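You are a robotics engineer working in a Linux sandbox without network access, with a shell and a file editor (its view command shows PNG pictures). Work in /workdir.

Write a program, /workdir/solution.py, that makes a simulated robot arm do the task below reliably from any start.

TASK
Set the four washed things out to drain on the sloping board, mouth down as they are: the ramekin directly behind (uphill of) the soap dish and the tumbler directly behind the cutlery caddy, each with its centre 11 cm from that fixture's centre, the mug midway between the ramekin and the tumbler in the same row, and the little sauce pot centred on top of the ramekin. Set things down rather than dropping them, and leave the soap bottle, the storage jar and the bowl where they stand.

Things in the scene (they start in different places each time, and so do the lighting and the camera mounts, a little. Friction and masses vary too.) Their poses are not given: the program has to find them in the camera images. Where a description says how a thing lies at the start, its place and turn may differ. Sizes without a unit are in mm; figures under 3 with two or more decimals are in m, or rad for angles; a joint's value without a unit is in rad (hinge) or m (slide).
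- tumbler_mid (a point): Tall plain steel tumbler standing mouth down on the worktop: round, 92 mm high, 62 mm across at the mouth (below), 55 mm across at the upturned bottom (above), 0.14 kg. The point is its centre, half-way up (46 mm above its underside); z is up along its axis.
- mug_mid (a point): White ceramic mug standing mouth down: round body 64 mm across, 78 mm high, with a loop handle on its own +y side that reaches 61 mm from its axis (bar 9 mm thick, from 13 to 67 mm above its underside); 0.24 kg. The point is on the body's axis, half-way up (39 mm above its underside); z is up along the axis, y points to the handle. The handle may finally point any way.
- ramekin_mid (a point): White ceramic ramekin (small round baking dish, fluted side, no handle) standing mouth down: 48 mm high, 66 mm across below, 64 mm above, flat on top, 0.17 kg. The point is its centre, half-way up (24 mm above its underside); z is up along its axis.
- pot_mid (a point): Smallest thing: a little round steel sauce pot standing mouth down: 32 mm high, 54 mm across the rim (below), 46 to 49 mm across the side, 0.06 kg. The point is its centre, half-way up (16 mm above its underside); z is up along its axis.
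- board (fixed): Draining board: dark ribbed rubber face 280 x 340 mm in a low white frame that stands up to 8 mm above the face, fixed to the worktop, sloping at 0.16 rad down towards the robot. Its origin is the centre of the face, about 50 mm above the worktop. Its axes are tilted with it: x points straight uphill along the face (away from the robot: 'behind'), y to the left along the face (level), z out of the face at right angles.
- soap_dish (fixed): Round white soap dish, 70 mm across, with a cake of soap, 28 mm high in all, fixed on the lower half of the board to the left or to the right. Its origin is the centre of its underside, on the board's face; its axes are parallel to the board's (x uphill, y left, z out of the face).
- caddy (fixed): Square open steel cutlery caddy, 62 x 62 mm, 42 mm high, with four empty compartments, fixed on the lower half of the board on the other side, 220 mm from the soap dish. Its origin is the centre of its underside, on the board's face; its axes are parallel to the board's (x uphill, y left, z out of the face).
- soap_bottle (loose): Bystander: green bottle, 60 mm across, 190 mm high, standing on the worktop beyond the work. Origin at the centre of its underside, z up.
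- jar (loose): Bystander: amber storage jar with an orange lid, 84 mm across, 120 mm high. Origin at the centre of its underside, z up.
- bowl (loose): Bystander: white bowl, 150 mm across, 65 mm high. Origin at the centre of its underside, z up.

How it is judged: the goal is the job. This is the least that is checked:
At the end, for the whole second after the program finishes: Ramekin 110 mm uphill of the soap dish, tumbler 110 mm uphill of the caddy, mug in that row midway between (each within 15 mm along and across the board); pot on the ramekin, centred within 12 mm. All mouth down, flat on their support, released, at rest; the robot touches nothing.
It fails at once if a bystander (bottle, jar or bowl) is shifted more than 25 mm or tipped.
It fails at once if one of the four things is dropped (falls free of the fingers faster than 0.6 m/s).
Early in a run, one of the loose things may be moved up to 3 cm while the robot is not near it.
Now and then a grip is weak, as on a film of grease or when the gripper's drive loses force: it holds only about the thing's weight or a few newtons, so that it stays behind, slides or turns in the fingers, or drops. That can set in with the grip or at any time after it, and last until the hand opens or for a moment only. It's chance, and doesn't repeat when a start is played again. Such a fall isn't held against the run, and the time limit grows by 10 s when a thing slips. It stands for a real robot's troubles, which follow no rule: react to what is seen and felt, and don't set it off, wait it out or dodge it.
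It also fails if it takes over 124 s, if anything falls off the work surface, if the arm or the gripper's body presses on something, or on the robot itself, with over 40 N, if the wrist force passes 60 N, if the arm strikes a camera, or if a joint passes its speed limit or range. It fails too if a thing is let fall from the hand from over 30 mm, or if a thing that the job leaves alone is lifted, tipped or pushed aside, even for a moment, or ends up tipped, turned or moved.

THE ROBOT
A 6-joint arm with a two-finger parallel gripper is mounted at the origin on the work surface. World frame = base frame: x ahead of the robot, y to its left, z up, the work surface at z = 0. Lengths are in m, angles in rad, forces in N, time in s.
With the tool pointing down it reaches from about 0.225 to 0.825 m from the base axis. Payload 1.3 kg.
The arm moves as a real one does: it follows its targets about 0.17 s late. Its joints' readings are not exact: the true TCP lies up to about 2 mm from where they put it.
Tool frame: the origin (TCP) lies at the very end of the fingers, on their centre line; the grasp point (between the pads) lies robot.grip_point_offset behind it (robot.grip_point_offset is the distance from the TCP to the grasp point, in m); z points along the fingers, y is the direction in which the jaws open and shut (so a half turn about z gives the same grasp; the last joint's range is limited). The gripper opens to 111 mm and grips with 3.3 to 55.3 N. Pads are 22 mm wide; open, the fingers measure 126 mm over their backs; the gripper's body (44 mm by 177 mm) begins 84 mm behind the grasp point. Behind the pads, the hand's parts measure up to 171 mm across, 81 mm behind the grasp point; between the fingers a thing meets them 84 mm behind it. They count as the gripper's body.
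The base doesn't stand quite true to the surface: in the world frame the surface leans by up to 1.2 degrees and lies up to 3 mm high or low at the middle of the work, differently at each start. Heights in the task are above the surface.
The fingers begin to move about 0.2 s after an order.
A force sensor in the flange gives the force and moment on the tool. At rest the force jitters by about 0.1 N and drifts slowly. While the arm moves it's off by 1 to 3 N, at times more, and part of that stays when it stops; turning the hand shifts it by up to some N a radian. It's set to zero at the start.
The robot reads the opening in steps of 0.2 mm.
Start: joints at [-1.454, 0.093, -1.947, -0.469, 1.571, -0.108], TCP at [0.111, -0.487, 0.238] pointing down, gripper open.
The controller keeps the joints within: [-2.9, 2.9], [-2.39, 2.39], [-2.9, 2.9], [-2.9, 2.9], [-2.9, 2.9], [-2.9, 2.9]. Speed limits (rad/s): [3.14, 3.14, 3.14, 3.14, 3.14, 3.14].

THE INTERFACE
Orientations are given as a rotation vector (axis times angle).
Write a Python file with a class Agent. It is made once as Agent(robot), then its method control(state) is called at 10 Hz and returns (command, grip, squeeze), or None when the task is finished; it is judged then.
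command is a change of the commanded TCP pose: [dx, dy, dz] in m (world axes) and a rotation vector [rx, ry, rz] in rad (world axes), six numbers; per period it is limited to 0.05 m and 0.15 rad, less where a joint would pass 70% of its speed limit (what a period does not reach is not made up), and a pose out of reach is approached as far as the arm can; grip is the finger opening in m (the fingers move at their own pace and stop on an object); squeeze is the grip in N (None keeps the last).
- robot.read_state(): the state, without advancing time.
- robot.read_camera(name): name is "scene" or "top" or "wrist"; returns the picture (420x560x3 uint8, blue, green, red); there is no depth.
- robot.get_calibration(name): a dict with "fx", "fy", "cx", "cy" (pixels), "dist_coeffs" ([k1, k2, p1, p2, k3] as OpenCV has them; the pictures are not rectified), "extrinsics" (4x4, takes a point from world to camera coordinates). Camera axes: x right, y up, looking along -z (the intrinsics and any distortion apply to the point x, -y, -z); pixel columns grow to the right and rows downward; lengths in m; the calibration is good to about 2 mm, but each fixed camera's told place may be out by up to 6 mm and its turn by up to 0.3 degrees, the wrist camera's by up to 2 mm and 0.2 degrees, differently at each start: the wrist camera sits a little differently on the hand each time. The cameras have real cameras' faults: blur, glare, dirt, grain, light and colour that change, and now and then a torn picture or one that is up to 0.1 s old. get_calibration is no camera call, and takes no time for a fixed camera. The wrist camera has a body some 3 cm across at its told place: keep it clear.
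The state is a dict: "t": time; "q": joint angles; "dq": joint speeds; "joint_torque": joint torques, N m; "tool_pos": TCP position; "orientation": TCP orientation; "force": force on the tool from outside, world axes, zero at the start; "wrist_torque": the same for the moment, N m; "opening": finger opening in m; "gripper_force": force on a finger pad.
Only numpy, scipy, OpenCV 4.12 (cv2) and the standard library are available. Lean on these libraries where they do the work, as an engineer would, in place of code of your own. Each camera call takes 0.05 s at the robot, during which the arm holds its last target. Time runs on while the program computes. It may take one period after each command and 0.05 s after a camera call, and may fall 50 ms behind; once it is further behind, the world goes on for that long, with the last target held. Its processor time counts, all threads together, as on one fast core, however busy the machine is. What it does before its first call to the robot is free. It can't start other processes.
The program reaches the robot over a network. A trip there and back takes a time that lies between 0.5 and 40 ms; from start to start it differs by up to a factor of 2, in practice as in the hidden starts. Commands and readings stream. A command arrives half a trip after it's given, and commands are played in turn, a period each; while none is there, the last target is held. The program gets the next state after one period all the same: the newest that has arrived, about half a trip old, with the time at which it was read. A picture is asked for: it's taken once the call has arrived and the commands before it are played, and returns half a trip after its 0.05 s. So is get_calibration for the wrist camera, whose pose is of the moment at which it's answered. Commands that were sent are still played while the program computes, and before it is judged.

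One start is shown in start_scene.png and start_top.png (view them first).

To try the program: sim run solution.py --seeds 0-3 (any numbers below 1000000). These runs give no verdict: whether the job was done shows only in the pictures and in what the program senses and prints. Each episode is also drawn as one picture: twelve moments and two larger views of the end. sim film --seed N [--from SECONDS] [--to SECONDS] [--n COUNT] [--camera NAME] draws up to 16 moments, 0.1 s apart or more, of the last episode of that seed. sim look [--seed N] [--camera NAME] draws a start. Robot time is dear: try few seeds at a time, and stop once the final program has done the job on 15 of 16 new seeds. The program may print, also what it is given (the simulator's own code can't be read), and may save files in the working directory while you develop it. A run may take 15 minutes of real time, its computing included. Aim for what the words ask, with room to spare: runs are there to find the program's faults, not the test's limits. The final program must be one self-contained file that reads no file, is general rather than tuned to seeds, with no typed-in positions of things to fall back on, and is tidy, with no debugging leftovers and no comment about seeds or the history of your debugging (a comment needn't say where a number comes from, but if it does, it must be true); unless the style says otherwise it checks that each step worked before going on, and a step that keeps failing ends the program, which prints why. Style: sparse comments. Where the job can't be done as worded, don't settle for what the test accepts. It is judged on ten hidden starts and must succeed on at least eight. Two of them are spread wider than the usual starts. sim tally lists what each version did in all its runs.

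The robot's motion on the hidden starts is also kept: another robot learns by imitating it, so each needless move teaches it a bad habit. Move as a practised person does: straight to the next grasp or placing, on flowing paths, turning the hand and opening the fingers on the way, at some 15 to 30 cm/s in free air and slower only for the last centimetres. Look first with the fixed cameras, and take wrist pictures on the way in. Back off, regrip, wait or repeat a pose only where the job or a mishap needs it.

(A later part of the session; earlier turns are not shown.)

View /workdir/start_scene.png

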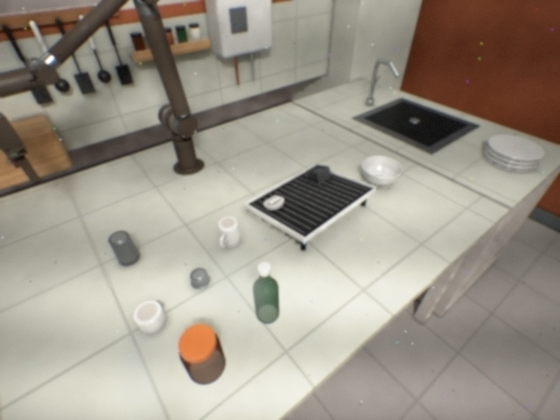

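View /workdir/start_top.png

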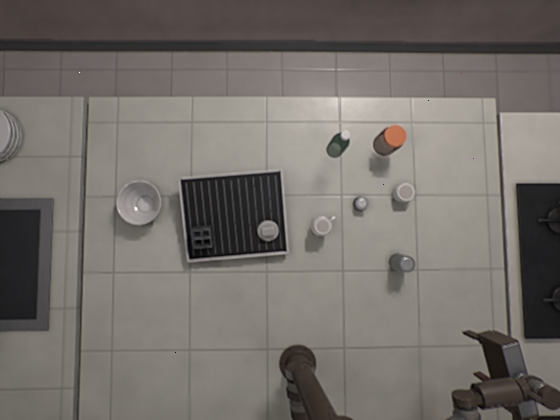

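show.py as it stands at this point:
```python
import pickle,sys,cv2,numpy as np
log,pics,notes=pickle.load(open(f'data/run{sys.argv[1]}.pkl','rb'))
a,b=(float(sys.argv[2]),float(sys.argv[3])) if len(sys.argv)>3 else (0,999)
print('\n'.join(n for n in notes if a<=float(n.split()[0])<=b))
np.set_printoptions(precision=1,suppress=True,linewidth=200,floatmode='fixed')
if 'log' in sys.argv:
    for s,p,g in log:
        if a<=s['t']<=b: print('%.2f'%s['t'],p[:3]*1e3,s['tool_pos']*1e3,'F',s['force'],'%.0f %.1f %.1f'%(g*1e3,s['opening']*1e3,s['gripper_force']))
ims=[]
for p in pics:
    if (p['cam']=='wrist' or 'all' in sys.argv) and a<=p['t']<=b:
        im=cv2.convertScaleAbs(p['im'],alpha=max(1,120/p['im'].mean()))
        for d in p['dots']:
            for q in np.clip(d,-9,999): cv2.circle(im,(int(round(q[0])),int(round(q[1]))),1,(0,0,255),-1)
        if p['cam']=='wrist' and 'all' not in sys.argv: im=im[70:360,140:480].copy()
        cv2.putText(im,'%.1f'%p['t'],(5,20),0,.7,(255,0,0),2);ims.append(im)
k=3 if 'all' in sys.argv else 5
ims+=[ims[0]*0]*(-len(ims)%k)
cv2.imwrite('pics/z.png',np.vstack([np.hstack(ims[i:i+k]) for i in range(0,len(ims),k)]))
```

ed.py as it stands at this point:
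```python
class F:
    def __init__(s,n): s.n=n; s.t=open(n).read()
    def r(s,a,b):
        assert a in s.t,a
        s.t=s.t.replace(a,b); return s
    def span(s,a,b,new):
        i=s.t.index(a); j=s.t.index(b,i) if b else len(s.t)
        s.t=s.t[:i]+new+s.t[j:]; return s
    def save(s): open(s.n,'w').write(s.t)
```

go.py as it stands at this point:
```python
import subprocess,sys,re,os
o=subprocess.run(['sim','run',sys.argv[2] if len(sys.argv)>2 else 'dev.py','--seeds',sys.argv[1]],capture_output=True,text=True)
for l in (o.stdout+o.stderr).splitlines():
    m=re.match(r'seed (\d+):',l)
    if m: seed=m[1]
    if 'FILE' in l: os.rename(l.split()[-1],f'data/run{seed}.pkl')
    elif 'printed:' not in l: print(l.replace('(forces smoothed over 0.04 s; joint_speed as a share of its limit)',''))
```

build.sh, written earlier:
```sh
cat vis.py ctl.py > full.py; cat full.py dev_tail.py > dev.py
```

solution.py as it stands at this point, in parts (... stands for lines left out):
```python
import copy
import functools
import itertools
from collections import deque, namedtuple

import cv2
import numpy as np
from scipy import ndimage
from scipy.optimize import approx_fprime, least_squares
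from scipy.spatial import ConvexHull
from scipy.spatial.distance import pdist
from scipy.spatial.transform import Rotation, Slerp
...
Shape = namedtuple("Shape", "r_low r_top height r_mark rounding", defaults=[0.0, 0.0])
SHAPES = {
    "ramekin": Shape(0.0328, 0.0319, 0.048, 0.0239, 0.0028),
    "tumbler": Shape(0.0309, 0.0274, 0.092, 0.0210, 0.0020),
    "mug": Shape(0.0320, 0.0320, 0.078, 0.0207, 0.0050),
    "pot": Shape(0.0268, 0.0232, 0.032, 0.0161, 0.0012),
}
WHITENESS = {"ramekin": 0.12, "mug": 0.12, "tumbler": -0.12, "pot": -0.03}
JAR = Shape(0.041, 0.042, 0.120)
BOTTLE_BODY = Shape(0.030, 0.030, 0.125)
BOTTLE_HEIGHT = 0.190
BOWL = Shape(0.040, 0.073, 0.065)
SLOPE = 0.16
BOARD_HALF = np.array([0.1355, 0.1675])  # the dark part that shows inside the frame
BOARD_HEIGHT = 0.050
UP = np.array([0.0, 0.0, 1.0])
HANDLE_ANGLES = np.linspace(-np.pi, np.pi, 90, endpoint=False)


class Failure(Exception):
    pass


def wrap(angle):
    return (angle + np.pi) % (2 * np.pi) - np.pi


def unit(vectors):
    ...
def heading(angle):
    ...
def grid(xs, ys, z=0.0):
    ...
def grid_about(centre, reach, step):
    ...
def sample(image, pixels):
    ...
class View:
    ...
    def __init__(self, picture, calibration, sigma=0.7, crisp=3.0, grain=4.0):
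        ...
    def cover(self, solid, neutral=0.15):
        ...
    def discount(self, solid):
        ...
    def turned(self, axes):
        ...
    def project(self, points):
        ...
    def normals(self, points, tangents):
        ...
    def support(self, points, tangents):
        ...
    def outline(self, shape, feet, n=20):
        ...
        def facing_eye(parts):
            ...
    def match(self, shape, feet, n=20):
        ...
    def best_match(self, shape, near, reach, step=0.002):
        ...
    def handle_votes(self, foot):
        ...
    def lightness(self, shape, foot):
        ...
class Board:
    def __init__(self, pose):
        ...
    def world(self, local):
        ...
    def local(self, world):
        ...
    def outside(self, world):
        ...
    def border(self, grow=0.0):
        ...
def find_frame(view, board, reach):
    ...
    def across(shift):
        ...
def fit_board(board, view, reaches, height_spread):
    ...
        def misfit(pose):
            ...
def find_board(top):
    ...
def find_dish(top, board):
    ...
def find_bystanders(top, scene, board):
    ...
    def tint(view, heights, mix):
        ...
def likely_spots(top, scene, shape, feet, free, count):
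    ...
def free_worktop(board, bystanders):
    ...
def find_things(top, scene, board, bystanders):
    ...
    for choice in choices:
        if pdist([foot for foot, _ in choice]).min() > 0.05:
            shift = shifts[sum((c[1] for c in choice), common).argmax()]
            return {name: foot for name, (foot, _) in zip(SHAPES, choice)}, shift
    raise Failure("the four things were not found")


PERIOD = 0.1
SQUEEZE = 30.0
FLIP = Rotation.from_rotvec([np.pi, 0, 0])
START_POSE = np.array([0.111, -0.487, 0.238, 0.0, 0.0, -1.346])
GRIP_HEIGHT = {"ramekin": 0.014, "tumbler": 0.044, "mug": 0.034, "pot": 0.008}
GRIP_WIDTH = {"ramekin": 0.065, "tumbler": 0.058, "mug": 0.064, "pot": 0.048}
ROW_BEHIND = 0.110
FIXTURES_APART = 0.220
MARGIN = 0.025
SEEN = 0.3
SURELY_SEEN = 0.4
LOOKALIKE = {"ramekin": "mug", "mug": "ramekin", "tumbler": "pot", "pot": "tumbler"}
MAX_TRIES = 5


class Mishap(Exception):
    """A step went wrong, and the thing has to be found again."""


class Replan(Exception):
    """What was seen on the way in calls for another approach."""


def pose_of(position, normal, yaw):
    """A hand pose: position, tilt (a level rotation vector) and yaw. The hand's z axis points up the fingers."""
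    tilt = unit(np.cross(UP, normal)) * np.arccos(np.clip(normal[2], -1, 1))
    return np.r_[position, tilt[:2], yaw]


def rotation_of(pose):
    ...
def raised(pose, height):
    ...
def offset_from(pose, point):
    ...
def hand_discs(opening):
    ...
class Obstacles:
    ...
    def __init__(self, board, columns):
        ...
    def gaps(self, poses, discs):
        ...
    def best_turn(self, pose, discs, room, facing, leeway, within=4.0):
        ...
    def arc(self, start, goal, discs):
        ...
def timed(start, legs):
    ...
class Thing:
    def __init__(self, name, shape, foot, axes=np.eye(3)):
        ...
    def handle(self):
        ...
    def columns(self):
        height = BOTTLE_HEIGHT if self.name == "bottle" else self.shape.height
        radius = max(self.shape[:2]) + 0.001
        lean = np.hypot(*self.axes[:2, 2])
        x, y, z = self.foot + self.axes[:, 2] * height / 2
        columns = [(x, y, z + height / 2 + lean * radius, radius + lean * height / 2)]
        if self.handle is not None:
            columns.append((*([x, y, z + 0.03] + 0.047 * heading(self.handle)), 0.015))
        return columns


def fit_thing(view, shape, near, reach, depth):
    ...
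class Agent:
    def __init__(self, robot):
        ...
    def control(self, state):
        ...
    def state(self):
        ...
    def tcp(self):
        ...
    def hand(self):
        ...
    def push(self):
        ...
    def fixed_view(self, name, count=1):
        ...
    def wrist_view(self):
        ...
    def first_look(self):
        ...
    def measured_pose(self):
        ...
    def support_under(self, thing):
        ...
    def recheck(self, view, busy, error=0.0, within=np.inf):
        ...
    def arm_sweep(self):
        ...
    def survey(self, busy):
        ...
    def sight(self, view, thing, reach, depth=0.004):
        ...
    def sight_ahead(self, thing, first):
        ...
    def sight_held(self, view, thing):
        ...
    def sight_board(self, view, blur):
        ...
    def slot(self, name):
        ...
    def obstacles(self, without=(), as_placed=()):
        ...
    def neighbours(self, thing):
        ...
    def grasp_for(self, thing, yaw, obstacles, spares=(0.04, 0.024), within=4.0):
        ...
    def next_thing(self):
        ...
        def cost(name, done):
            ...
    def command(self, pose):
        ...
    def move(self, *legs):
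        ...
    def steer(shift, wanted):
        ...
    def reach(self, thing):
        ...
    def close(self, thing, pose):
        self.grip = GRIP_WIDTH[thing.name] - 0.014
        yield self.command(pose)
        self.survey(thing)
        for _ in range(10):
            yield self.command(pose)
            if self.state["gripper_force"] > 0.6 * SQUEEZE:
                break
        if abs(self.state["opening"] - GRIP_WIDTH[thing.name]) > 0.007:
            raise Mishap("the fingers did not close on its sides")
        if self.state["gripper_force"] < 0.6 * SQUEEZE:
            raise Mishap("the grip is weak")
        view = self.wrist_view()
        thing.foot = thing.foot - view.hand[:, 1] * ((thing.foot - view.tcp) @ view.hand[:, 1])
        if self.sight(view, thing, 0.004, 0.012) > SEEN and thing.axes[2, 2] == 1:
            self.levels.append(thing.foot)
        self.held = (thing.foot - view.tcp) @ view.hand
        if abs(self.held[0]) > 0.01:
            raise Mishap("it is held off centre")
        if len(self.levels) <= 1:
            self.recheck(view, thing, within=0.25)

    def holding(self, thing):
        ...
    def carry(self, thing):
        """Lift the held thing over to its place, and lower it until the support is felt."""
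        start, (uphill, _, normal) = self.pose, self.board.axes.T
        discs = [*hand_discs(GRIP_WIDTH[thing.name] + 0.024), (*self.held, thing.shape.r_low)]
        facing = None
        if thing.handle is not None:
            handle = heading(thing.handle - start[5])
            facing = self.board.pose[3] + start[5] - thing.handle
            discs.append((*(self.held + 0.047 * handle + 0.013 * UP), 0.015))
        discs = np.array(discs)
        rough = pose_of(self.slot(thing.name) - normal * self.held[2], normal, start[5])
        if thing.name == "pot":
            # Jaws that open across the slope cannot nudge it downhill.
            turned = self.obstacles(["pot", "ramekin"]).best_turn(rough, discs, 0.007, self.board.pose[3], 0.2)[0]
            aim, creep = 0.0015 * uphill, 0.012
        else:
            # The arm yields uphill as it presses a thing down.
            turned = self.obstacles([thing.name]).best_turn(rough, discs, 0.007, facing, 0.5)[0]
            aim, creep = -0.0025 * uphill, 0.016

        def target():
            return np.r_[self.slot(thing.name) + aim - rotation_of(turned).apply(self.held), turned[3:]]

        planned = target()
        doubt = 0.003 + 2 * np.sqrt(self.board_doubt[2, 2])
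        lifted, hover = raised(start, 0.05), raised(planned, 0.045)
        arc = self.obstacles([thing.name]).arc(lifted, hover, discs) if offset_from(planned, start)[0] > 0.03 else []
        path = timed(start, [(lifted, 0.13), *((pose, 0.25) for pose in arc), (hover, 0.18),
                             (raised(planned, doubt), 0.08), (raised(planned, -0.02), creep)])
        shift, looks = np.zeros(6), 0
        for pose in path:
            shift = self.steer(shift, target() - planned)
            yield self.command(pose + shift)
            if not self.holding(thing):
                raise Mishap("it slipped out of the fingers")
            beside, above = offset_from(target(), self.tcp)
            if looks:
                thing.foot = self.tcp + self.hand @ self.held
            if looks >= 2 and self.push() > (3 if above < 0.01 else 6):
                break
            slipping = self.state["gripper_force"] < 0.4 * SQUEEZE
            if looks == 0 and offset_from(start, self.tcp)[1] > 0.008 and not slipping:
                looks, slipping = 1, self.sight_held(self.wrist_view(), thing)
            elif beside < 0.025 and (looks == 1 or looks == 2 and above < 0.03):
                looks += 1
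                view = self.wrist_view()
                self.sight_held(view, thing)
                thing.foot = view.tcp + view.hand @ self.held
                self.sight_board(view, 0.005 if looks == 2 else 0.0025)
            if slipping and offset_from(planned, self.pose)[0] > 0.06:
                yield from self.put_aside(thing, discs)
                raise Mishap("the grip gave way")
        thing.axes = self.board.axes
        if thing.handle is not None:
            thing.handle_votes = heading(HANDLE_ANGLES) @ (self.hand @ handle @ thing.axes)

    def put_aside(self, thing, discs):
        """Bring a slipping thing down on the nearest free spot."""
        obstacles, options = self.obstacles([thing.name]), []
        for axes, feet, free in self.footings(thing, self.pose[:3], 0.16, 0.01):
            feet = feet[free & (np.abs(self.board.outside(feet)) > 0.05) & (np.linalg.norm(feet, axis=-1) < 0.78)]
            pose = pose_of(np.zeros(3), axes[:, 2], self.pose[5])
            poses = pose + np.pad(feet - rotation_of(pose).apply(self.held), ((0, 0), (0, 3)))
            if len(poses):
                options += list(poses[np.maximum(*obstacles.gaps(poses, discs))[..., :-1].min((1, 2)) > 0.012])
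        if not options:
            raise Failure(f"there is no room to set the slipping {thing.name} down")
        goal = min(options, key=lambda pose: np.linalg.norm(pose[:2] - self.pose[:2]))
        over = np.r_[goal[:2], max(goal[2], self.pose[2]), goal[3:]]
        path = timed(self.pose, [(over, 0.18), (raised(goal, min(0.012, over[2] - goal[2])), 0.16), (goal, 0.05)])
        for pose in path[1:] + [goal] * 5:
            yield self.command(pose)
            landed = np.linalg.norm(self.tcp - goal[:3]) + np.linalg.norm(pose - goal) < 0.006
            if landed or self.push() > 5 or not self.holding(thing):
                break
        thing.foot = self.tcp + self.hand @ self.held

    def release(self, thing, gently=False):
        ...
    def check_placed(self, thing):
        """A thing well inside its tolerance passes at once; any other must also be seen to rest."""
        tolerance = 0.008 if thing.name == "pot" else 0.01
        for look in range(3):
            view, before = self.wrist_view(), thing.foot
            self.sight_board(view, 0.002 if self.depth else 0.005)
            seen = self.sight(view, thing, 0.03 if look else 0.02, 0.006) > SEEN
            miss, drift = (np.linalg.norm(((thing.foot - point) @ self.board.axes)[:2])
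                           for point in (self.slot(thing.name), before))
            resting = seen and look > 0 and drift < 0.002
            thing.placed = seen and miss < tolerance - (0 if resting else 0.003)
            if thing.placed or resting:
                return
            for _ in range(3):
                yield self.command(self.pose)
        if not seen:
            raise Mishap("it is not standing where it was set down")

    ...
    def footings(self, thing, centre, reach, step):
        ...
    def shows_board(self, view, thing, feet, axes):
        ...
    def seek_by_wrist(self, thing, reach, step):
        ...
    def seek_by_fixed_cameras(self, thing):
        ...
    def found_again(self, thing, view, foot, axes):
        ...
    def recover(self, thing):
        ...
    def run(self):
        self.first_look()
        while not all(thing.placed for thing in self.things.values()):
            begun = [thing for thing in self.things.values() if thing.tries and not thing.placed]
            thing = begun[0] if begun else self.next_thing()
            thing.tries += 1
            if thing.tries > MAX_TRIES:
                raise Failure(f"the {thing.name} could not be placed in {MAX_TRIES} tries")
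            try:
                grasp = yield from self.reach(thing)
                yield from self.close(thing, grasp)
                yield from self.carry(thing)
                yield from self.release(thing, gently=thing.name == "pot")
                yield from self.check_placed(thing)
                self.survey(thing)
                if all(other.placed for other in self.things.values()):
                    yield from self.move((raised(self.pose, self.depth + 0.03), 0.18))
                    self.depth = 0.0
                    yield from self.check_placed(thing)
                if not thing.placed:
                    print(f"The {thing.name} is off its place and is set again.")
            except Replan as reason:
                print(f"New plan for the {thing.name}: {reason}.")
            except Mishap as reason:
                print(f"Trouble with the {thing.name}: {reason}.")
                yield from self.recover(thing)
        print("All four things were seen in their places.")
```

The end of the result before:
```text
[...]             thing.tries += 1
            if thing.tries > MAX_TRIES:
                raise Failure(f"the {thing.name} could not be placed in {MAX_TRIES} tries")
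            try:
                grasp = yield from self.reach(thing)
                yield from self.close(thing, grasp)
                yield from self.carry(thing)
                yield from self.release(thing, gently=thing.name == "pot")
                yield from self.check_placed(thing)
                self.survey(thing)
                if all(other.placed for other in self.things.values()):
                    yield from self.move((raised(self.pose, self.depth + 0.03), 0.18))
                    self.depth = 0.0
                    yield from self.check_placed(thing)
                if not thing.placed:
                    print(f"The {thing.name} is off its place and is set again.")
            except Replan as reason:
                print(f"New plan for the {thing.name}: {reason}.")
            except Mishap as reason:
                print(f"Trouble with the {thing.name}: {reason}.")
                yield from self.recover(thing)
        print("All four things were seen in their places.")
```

```bash
cd /workdir; cat > a7.py <<'E'
import pickle,itertools
from full import *
D=[]
for i in range(16,34):
    log,pics,notes=pickle.load(open(f'data/run{i}.pkl','rb'))
    V=lambda p:View(p['im'],p['cal'],crisp=2.2)
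    t0=V(pics[0]);b=find_board(t0);D.append((t0,find_bystanders(t0,V(pics[1]),b),V(pics[-2])))
for n,opts in (('jar',itertools.product((.034,.037,.04,.042),(.038,.04,.042),(.11,.118))),('bottle',itertools.product((.024,.027,.029),(.024,.027,.029),(.1,.115,.13,.145))),('bowl',itertools.product((.03,.04,.055),(.071,.073,.075),(.064,)))):
    r=sorted([(np.mean([t.best_match(Shape(*o),by[n][1],.024)[1] for t,by,_ in D]),o) for o in opts])[::-1];print(n,[(round(a,2),o) for a,o in r[:4]])
    S=Shape(*r[0][1]);print(' shift',[round(np.linalg.norm(t.best_match(S,by[n][1],.03)[0]-by[n][1])*1e3) for t,by,_ in D]);print(' start-end',[round(np.linalg.norm(t.best_match(S,by[n][1],.03)[0]-e.best_match(S,by[n][1],.03)[0])*1e3) for t,by,e in D])
E
python3 a7.py; python3 show.py 31 21 23.4 log | grep -v board
```

```text
jar [(np.float64(0.74), (0.037, 0.042, 0.11)), (np.float64(0.73), (0.042, 0.038, 0.11)), (np.float64(0.73), (0.04, 0.038, 0.11)), (np.float64(0.73), (0.034, 0.042, 0.11))]
 shift [8, 3, 7, 4, 3, 9, 7, 2, 8, 12, 9, 4, 4, 9, 8, 10, 7, 6]
 start-end [0, 0, 0, 0, 0, 0, 0, 0, 0, 0, 0, 0, 0, 0, 0, 3, 0, 0]
bottle [(np.float64(0.66), (0.029, 0.029, 0.1)), (np.float64(0.65), (0.027, 0.029, 0.115)), (np.float64(0.65), (0.029, 0.029, 0.115)), (np.float64(0.64), (0.027, 0.029, 0.1))]
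 shift [0, 0, 3, 2, 3, 3, 6, 17, 0, 3, 2, 3, 2, 2, 0, 4, 2, 2]
 start-end [2, 0, 0, 0, 0, 0, 0, 0, 0, 0, 0, 0, 0, 0, 0, 0, 0, 0]
bowl [(np.float64(0.73), (0.055, 0.071, 0.064)), (np.float64(0.71), (0.055, 0.073, 0.064)), (np.float64(0.64), (0.055, 0.075, 0.064)), (np.float64(0.5), (0.03, 0.071, 0.064))]
 shift [8, 3, 3, 6, 6, 4, 2, 3, 2, 6, 7, 3, 2, 3, 9, 0, 15, 3]
 start-end [2, 0, 0, 0, 0, 0, 2, 0, 0, 0, 0, 0, 0, 0, 0, 2, 0, 0]
21.79 closed 0.065 29.984 [0.6 -0.3 0.5] -0.626
21.88 sight ramekin [366.8 -360.8 -6.2] d [-0.5 -0.5 -2.0] 0.505
21.88 held0 [-0.8 -0.7 -16.5]
22.56 held ramekin [1.2 -0.7 -32.5] 0.527 0.291
22.56 aside [369.6 -356.7 27.7 0.0 0.0 -628.4] [370.2 -357.9 47.5 -0.0 -1.6 -628.4]
22.76 MISHAP the grip gave way
23.33 seek ramekin [364.8 -360.2 -6.8] 0.639
21.02 [ 367.2 -360.4   10.1] [ 369.6 -358.7   21.7] F [-2.3  1.0 -1.3] 105 105.0 0.0
21.12 [ 367.2 -360.4    9.8] [ 368.8 -359.6   16.1] F [-1.3  0.8 -1.2] 105 105.0 0.0
21.22 [ 367.2 -360.4    9.8] [ 368.3 -360.1   12.7] F [-1.8  1.5 -1.4] 51 105.0 0.0
21.32 [ 367.2 -360.4    9.8] [ 368.0 -360.5   11.2] F [-1.8  1.1 -0.9] 51 105.0 0.0
21.49 [ 367.2 -360.4    9.8] [ 367.8 -360.9   10.5] F [-2.0  1.5 -0.5] 51 102.4 0.0
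21.59 [ 367.2 -360.4    9.8] [ 367.7 -360.9   10.5] F [-2.0  1.4 -0.6] 51 89.0 0.0
21.69 [ 367.2 -360.4    9.8] [ 367.7 -360.9   10.4] F [-1.9  1.3 -0.7] 51 73.4 0.0
21.79 [ 367.2 -360.4   10.0] [ 367.8 -360.7   10.4] F [-1.8  1.3 -0.2] 51 64.7 30.0
21.98 [ 367.2 -360.4   11.4] [ 367.8 -360.8   10.4] F [-1.8  1.3  0.2] 51 64.9 15.0
22.07 [ 367.2 -360.4   15.9] [ 367.7 -360.9   10.5] F [-1.9  1.1 -0.1] 51 64.9 13.1
22.18 [ 367.2 -360.4   24.4] [ 367.6 -361.0   10.5] F [-1.7  1.1 -0.1] 51 64.4 13.1
22.27 [ 367.6 -360.0   35.8] [ 367.1 -360.5   10.5] F [-1.0 -0.3 -0.0] 51 64.4 13.1
22.38 [ 370.2 -357.9   47.5] [ 365.5 -358.7   13.4] F [-1.9  0.7 -2.3] 51 64.2 13.0
22.48 [ 370.1 -357.7   46.2] [ 364.6 -358.2   22.5] F [-2.1  0.7 -1.8] 51 63.8 13.0
22.66 [ 369.9 -357.3   43.3] [ 367.8 -359.3   42.6] F [-1.3  0.5 -1.4] 51 56.9 0.0
22.76 [ 369.9 -357.3   43.9] [ 367.9 -358.7   44.9] F [-1.3  1.2 -1.3] 89 51.7 0.0
22.86 [ 369.9 -357.3   43.9] [ 368.6 -358.0   44.9] F [-1.9  1.1 -1.0] 89 51.1 0.0
22.96 [ 369.9 -357.3   43.9] [ 369.2 -357.7   45.0] F [-2.5  0.4 -0.9] 89 51.1 0.0
23.06 [ 369.9 -357.3   43.9] [ 369.8 -357.8   45.4] F [-2.4  0.7 -1.1] 89 56.4 0.0
23.16 [ 369.9 -357.3   43.9] [ 370.1 -357.7   45.5] F [-2.1  0.5 -0.8] 89 70.7 0.0
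23.26 [ 369.6 -357.2   43.0] [ 370.3 -357.7   45.6] F [-1.5  0.8 -1.4] 105 85.2 0.0
```

```bash
cd /workdir; python3 - <<'E'
from ed import F
F('vis.py').r("Shape(0.041, 0.042, 0.120)","Shape(0.039, 0.041, 0.120, rounding=0.009)").r("Shape(0.030, 0.030, 0.125)","Shape(0.029, 0.029, 0.110)").r("Shape(0.040, 0.073, 0.065)","Shape(0.055, 0.072, 0.065)").r("class Failure(Exception):\n    pass",'class Failure(Exception):\n    """The job cannot go on."""').r("import copy\n",'"""Set a ramekin, a mug, a tumbler and a sauce pot out on a sloping draining board."""\nimport copy\n').save()
c=F('ctl.py')
c.r("0.4 * SQUEEZE","FIRM").r("0.6 * SQUEEZE","FIRM").r("SQUEEZE = 30.0\n","SQUEEZE = 30.0\nFIRM = 0.6 * SQUEEZE\n").r("max(self.shape[:2]) + 0.001","max(self.shape[:2]) + 0.002")
c.r('''                yield from self.put_aside(thing, discs)
''','''                just_lifted = offset_from(start, self.pose)[0] < 0.02
                back = raised(start, gripped[2] - self.held[2])
                yield from self.put_aside(thing, back if just_lifted else self.nearest_landing(thing, discs))
''').r("shift, looks = np.zeros(6), 0\n","shift, looks, gripped = np.zeros(6), 0, self.held\n")
c.r('''    def put_aside(self, thing, discs):
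        """Bring a slipping thing down on the nearest free spot."""
''','''    def nearest_landing(self, thing, discs):
''').r('''        goal = min(options, key=lambda pose: np.linalg.norm(pose[:2] - self.pose[:2]))
''','''        return min(options, key=lambda pose: np.linalg.norm(pose[:2] - self.pose[:2]))

    def put_aside(self, thing, goal):
        """Bring a slipping thing down before it falls."""
''')
c.r('''            if thing.placed or resting:
                return
''','''            if thing.placed or resting:
                print(f"The {thing.name} stands {1000 * miss:.0f} mm from its place.")
                return
''').r('''                if not thing.placed:
                    print(f"The {thing.name} is off its place and is set again.")
''','').r("All four things were seen in their places.","All four things are set out.")
c.save()
E
sh build.sh; python3 - <<'E'
t=''.join(l for l in open('full.py') if '#DEV' not in l)
a=t.index('PERIOD = 0.1');b=t.index('class Mishap');c=t.index('def pose_of')
consts,exc=t[a:b],t[b:c];t=t[:a]+t[c:]
t=t.replace('\n\nclass Failure','\n'+consts+'class Failure').replace('def wrap(',exc+'def wrap(')
open('solution.py','w').write(t)
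E
awk 'length>120' solution.py; sed -n 1,62p solution.py; grep -nE "note|DEV|seed|open\(" solution.py; python3 go.py 100-107 solution.py | sed 's/    The //; s/ stands//; s/ from its place.//' | tr '\n' ';' | sed 's/seed/\nseed/g'
```

```text
            on_rim = np.abs(np.where(under[..., 2] > 0, np.hypot(under[..., 0], under[..., 1]), 1).min(0) - 0.032) < 0.003
"""Set a ramekin, a mug, a tumbler and a sauce pot out on a sloping draining board."""
import copy
import functools
import itertools
from collections import deque, namedtuple

import cv2
import numpy as np
from scipy import ndimage
from scipy.optimize import approx_fprime, least_squares
from scipy.spatial import ConvexHull
from scipy.spatial.distance import pdist
from scipy.spatial.transform import Rotation, Slerp

# r_mark is the ring on the upturned bottom, rounding the depth of the shoulder below it.
Shape = namedtuple("Shape", "r_low r_top height r_mark rounding", defaults=[0.0, 0.0])
SHAPES = {
    "ramekin": Shape(0.0328, 0.0319, 0.048, 0.0239, 0.0028),
    "tumbler": Shape(0.0309, 0.0274, 0.092, 0.0210, 0.0020),
    "mug": Shape(0.0320, 0.0320, 0.078, 0.0207, 0.0050),
    "pot": Shape(0.0268, 0.0232, 0.032, 0.0161, 0.0012),
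}
WHITENESS = {"ramekin": 0.12, "mug": 0.12, "tumbler": -0.12, "pot": -0.03}
JAR = Shape(0.039, 0.041, 0.120, rounding=0.009)
BOTTLE_BODY = Shape(0.029, 0.029, 0.110)
BOTTLE_HEIGHT = 0.190
BOWL = Shape(0.055, 0.072, 0.065)
SLOPE = 0.16
BOARD_HALF = np.array([0.1355, 0.1675])  # the dark part that shows inside the frame
BOARD_HEIGHT = 0.050
UP = np.array([0.0, 0.0, 1.0])
HANDLE_ANGLES = np.linspace(-np.pi, np.pi, 90, endpoint=False)

PERIOD = 0.1
SQUEEZE = 30.0
FIRM = 0.6 * SQUEEZE
FLIP = Rotation.from_rotvec([np.pi, 0, 0])
START_POSE = np.array([0.111, -0.487, 0.238, 0.0, 0.0, -1.346])
GRIP_HEIGHT = {"ramekin": 0.014, "tumbler": 0.044, "mug": 0.034, "pot": 0.008}
GRIP_WIDTH = {"ramekin": 0.065, "tumbler": 0.058, "mug": 0.064, "pot": 0.048}
ROW_BEHIND = 0.110
FIXTURES_APART = 0.220
MARGIN = 0.025
SEEN = 0.3
SURELY_SEEN = 0.4
LOOKALIKE = {"ramekin": "mug", "mug": "ramekin", "tumbler": "pot", "pot": "tumbler"}
MAX_TRIES = 5


class Failure(Exception):
    """The job cannot go on."""


class Mishap(Exception):
    """A step went wrong, and the thing has to be found again."""


class Replan(Exception):
    """What was seen on the way in calls for another approach."""


def wrap(angle):

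seed 100: ran (39.44 s, 0.67 s of it while the program computed);  peaks : {'wrist_N': 17.5, 'joint_speed': 0.26};ramekin 1 mm;pot 2 mm;mug 3 mm;tumbler 0 mm;tumbler 0 mm;    All four things are set out.;
seed 101: ran (45.55 s, 0.9 s of it while the program computed);  peaks : {'wrist_N': 14.56, 'joint_speed': 0.23};    Trouble with the tumbler: the grip gave way.;tumbler 1 mm;mug 4 mm;ramekin 4 mm;pot 1 mm;pot 0 mm;    All four things are set out.;
seed 102: ran (40.95 s, 0.85 s of it while the program computed);  peaks : {'wrist_N': 12.3, 'joint_speed': 0.29};tumbler 2 mm;mug 1 mm;ramekin 3 mm;pot 1 mm;pot 2 mm;    All four things are set out.;
seed 103: ran (44.63 s, 0.81 s of it while the program computed);  peaks : {'wrist_N': 10.55, 'joint_speed': 0.28};ramekin 3 mm;    Trouble with the pot: the grip gave way.;    Trouble with the pot: the grip gave way.;pot 2 mm;mug 4 mm;tumbler 1 mm;tumbler 1 mm;    All four things are set out.;
seed 104: ran (43.24 s, 0.76 s of it while the program computed);  peaks : {'wrist_N': 16.04, 'joint_speed': 0.24};ramekin 1 mm;mug 1 mm;pot 1 mm;    Trouble with the tumbler: the grip gave way.;tumbler 1 mm;tumbler 0 mm;    All four things are set out.;
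seed 105: ran (41.27 s, 0.68 s of it while the program computed);  peaks : {'wrist_N': 15.6, 'joint_speed': 0.48};tumbler 1 mm;mug 2 mm;ramekin 4 mm;pot 2 mm;pot 1 mm;    All four things are set out.;
seed 106: ran (40.35 s, 0.62 s of it while the program computed);  peaks : {'wrist_N': 11.04, 'joint_speed': 0.24};ramekin 2 mm;pot 1 mm;mug 4 mm;tumbler 1 mm;tumbler 2 mm;    All four things are set out.;
seed 107: ran (44.06 s, 0.67 s of it while the program computed);  peaks : {'wrist_N': 12.95, 'joint_speed': 0.25};tumbler 2 mm;mug 1 mm;ramekin 2 mm;pot 1 mm;pot 2 mm;    All four things are set out.;
seed 100 drawn, picture: /workdir/pics/film_73_100.png;
seed 101 drawn, picture: /workdir/pics/film_73_101.png;
seed 102 drawn, picture: /workdir/pics/film_73_102.png;
seed 103 drawn, picture: /workdir/pics/film_73_103.png;
seed 104 drawn, picture: /workdir/pics/film_73_104.png;
seed 105 drawn, picture: /workdir/pics/film_73_105.png;
seed 106 drawn, picture: /workdir/pics/film_73_106.png;
seed 107 drawn, picture: /workdir/pics/film_73_107.png;8 run;
```

```bash
cd /workdir; python3 go.py 108-115 solution.py | grep -v drawn | sed 's/    The //; s/ stands//; s/ from its place.//' | tr '\n' ';' | sed 's/seed/\nseed/g'; python3 - <<'E'
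import cv2,glob,numpy as np
for k in (0,1):
    ims=[]
    for s in range(100+8*k,108+8*k):
        im=cv2.imread(sorted(glob.glob(f'pics/film_*_{s}.png'))[-1])
        r=np.hstack([cv2.resize(im[50:225,30:230],(240,210)),cv2.resize(im[500:675,930:1130],(240,210))])
        r=np.hstack([np.vstack([r[:,:240],r[:,240:]]),cv2.resize(im[675:1050,:600],(672,420))]);cv2.putText(r,str(s),(5,25),0,.9,(0,0,255),2);ims.append(r)
    cv2.imwrite(f'pics/f{k}.png',np.vstack([np.hstack(ims[i:i+2]) for i in range(0,8,2)]))
E
echo; sim tally | tail -8
```

View /workdir/pics/f0.png

View /workdir/pics/f1.png

```text

seed 108: ran (43.98 s, 0.43 s of it while the program computed);  peaks : {'wrist_N': 21.04, 'joint_speed': 0.25};tumbler 1 mm;mug 2 mm;ramekin 3 mm;    Trouble with the pot: the grip gave way.;pot 2 mm;pot 1 mm;    All four things are set out.;
seed 109: ran (41.41 s, 0.56 s of it while the program computed);  peaks : {'wrist_N': 16.43, 'joint_speed': 0.36};mug 5 mm;tumbler 1 mm;ramekin 3 mm;pot 0 mm;pot 1 mm;    All four things are set out.;
seed 110: ran (50.21 s, 0.85 s of it while the program computed);  peaks : {'wrist_N': 14.62, 'joint_speed': 0.36};    New plan for the ramekin: it needs another grasp.;ramekin 1 mm;    Trouble with the pot: the grip gave way.;pot 3 mm;mug 1 mm;tumbler 1 mm;tumbler 1 mm;    All four things are set out.;
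seed 111: ran (41.08 s, 0.69 s of it while the program computed);  peaks : {'wrist_N': 21.02, 'joint_speed': 0.44};ramekin 1 mm;    New plan for the mug: it needs another grasp.;mug 1 mm;pot 2 mm;tumbler 1 mm;tumbler 2 mm;    All four things are set out.;
seed 112: ran (38.79 s, 0.67 s of it while the program computed);  peaks : {'wrist_N': 12.41, 'joint_speed': 0.21};ramekin 2 mm;mug 3 mm;pot 2 mm;tumbler 2 mm;tumbler 1 mm;    All four things are set out.;
seed 113: ran (37.04 s, 1.07 s of it while the program computed);  peaks : {'wrist_N': 15.62, 'joint_speed': 0.33};tumbler 1 mm;ramekin 1 mm;mug 2 mm;pot 1 mm;pot 2 mm;    All four things are set out.;
seed 114: ran (42.88 s, 0.59 s of it while the program computed);  peaks : {'wrist_N': 12.44, 'joint_speed': 0.48};ramekin 2 mm;mug 1 mm;tumbler 1 mm;pot 3 mm;pot 3 mm;    All four things are set out.;
seed 115: ran (42.23 s, 0.63 s of it while the program computed);  peaks : {'wrist_N': 23.71, 'joint_speed': 0.29};tumbler 2 mm;mug 2 mm;ramekin 2 mm;pot 2 mm;pot 1 mm;    All four things are set out.;8 run;
version 7, dev.py: 6 runs, on seeds 8-13; peak wrist force 18 N, highest fall 0 mm, largest shift of a thing to be left alone 0 mm
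version 8, inj.py: 2 runs, on seeds 14-15; peak wrist force 10 N, highest fall 43 mm, largest shift of a thing to be left alone 0 mm
version 9, dev.py: 12 runs, on seeds 16-27; peak wrist force 35 N, highest fall 0 mm, largest shift of a thing to be left alone 0 mm
version 10, dev.py: 5 runs, on seeds 17-21; peak wrist force 23 N, highest fall 0 mm, largest shift of a thing to be left alone 0 mm
version 11, dev.py: 2 runs, on seeds 19-20; peak wrist force 23 N, highest fall 0 mm, largest shift of a thing to be left alone 0 mm
version 12, dev.py: 3 runs, on seeds 19-21; peak wrist force 21 N, highest fall 2 mm, largest shift of a thing to be left alone 0 mm
version 13, dev.py: 8 runs, on seeds 19-20,28-33; peak wrist force 21 N, highest fall 0 mm, largest shift of a thing to be left alone 0 mm
version 14, solution.py as it stands: 16 runs, on seeds 100-115; peak wrist force 24 N, highest fall 0 mm, largest shift of a thing to be left alone 0 mm
```

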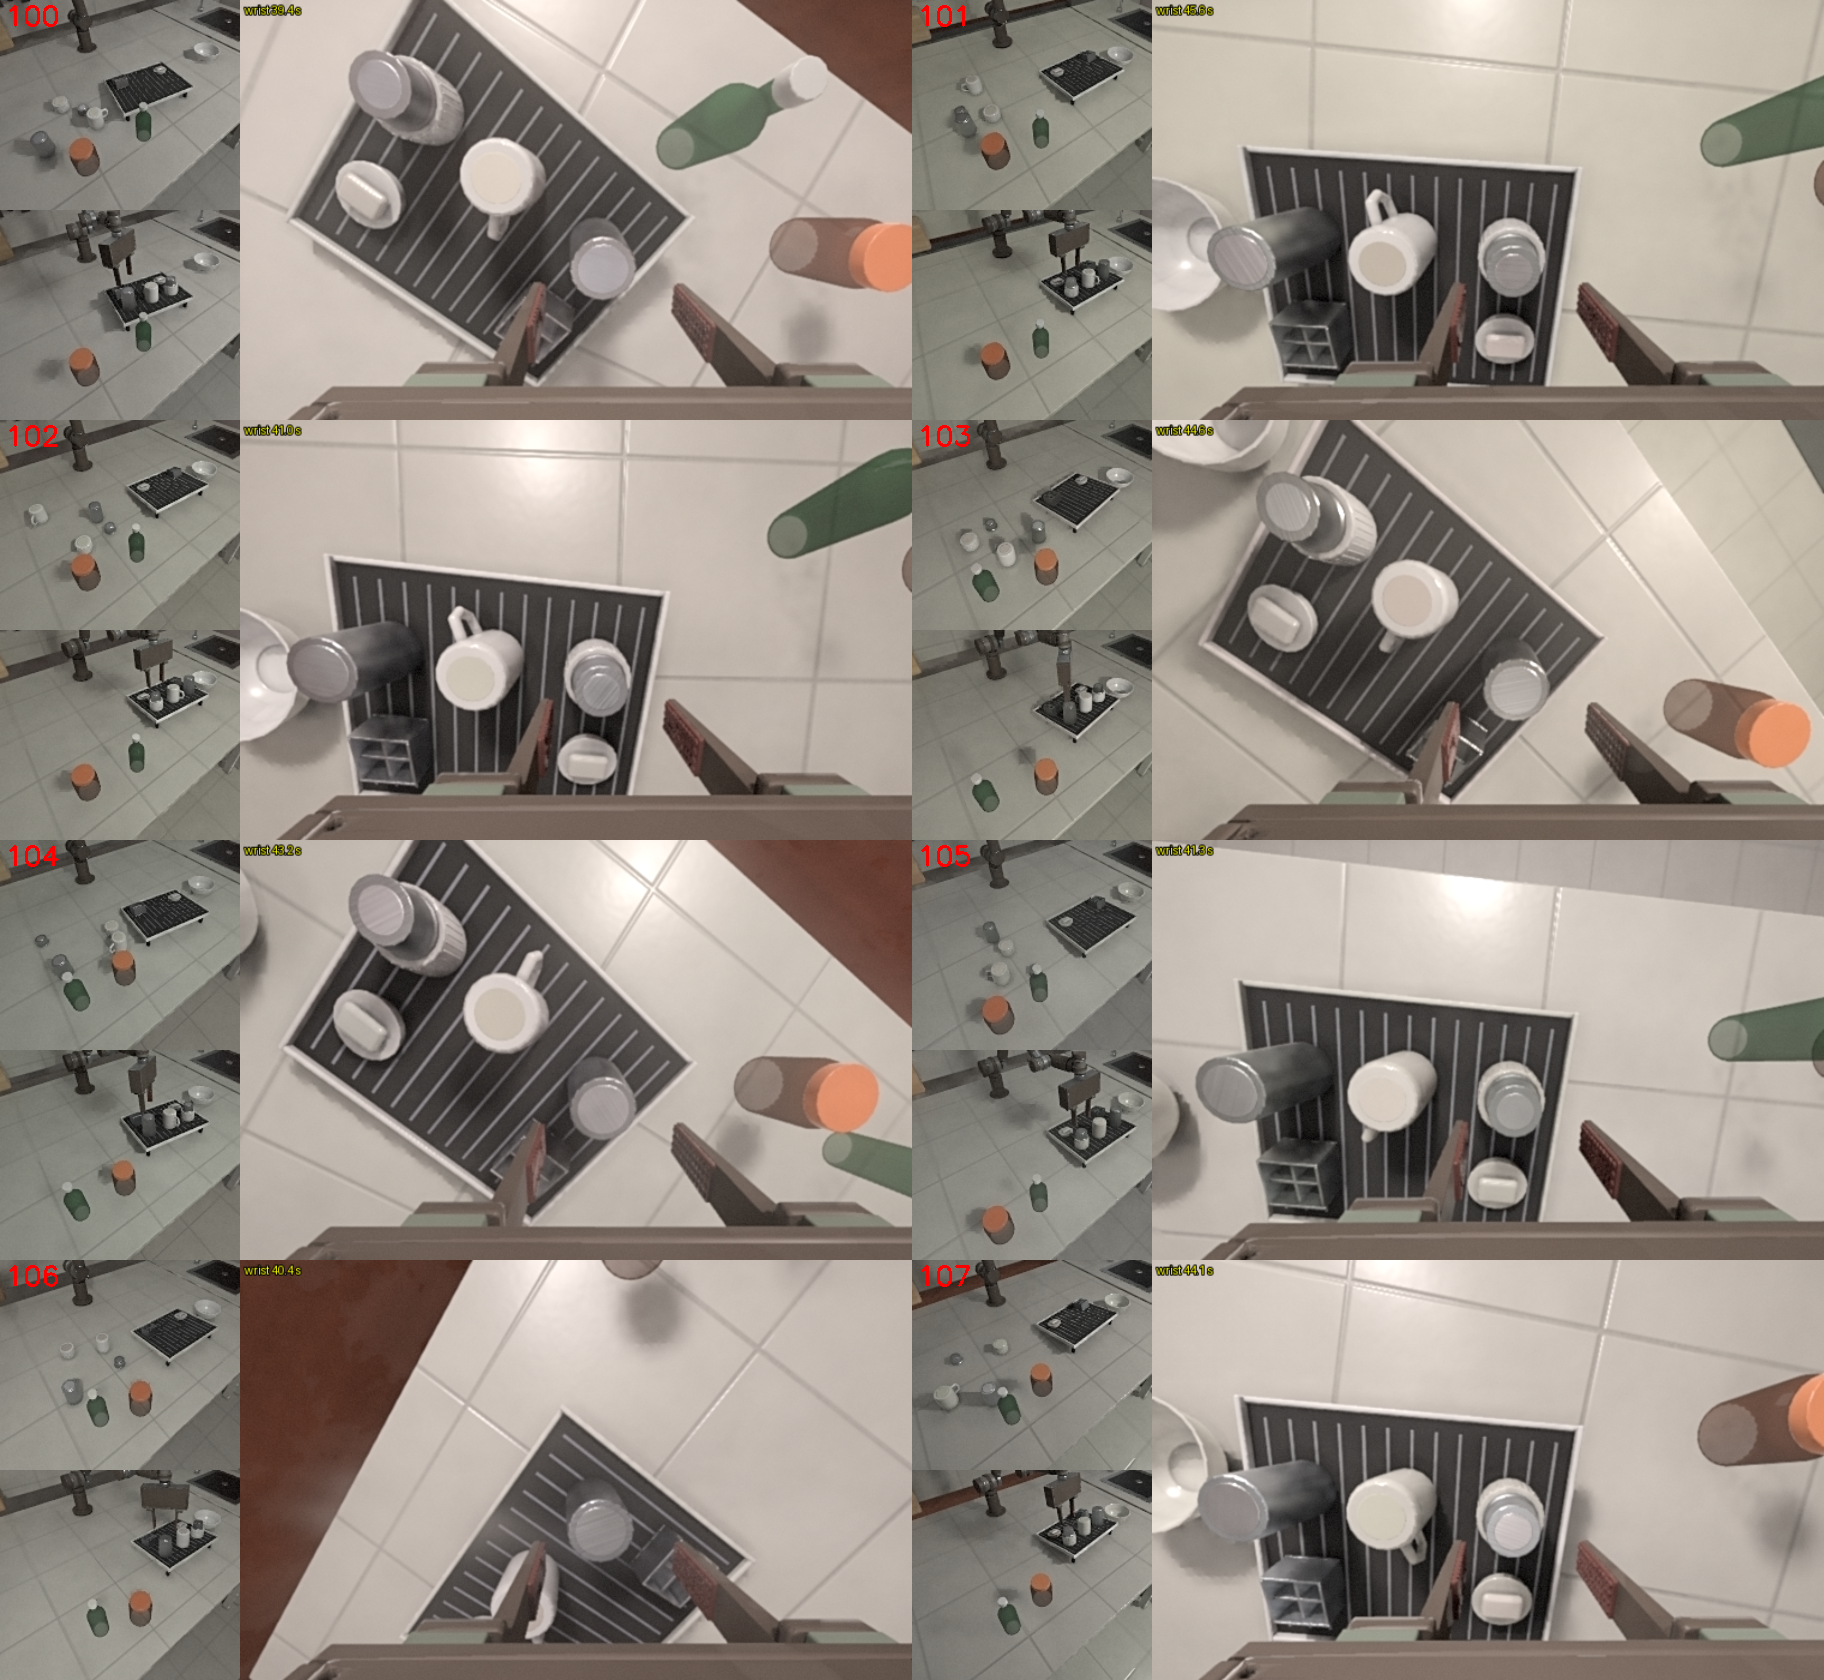

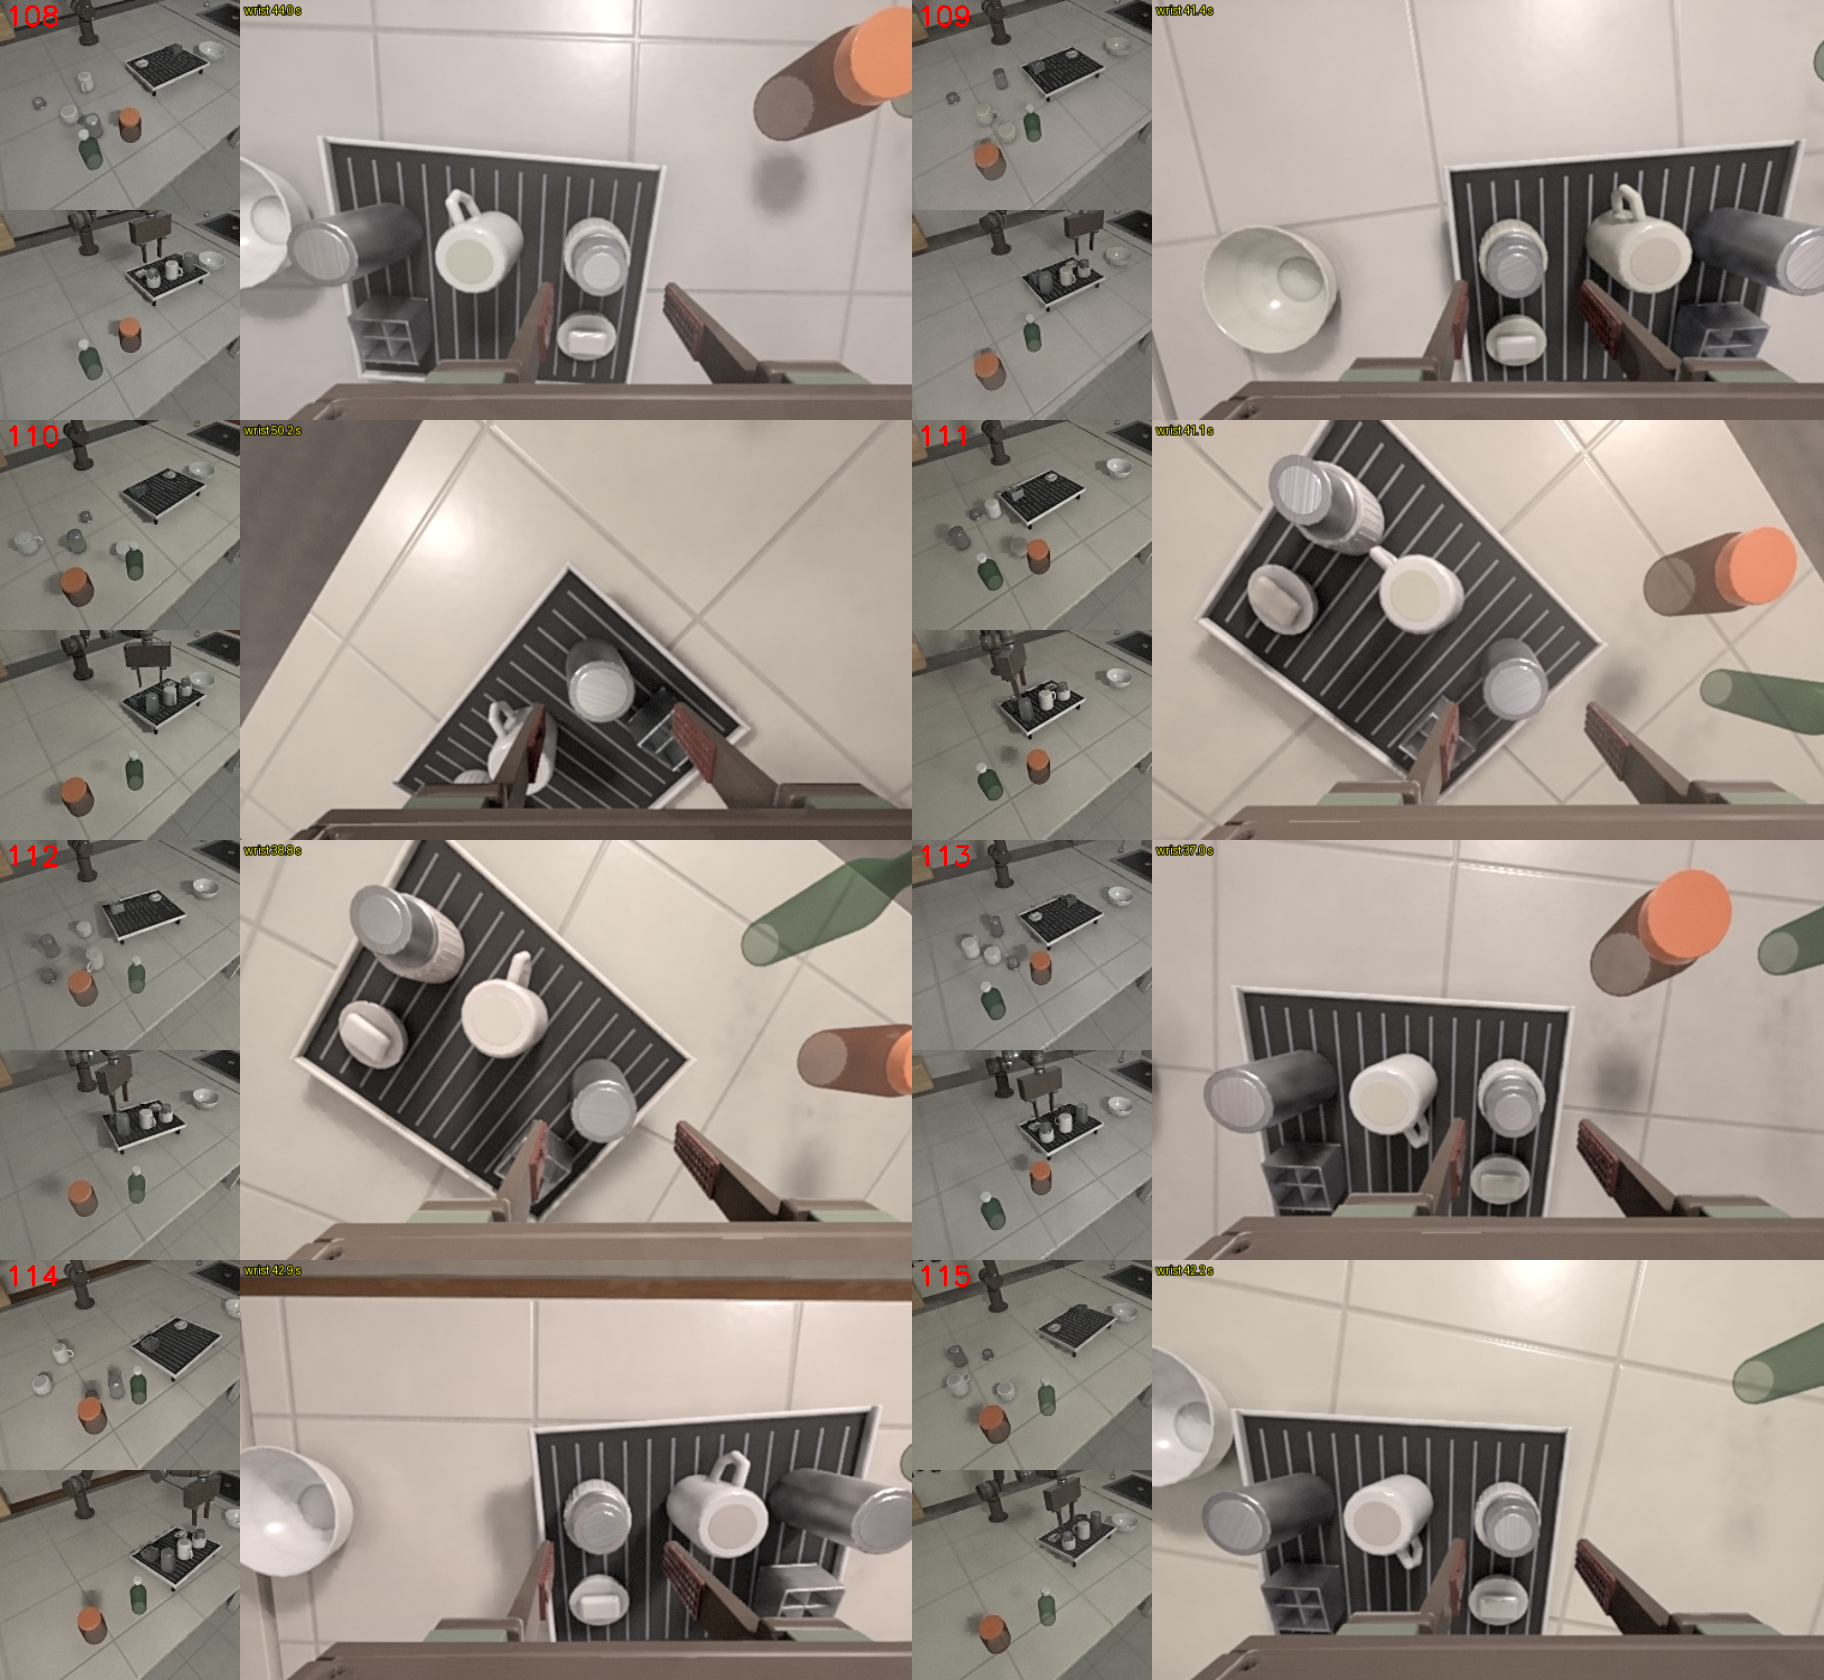

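```bash
cd /workdir; sim tally | head -8; wc -l solution.py
```

```text
versions 1-2: 17 runs
version 3, dev.py: 1 runs, on seeds 0; peak wrist force 2 N, highest fall 0 mm, largest shift of a thing to be left alone 0 mm
version 4, dev.py: 1 runs, on seeds 0; peak wrist force 18 N, highest fall 25 mm, largest shift of a thing to be left alone 0 mm
version 5, dev.py: 4 runs, on seeds 1-4; peak wrist force 25 N, highest fall 0 mm, largest shift of a thing to be left alone 0 mm
version 6, dev.py: 4 runs, on seeds 5-8; peak wrist force 19 N, highest fall 0 mm, largest shift of a thing to be left alone 0 mm
version 7, dev.py: 6 runs, on seeds 8-13; peak wrist force 18 N, highest fall 0 mm, largest shift of a thing to be left alone 0 mm
version 8, inj.py: 2 runs, on seeds 14-15; peak wrist force 10 N, highest fall 43 mm, largest shift of a thing to be left alone 0 mm
version 9, dev.py: 12 runs, on seeds 16-27; peak wrist force 35 N, highest fall 0 mm, largest shift of a thing to be left alone 0 mm
1034 solution.py
```

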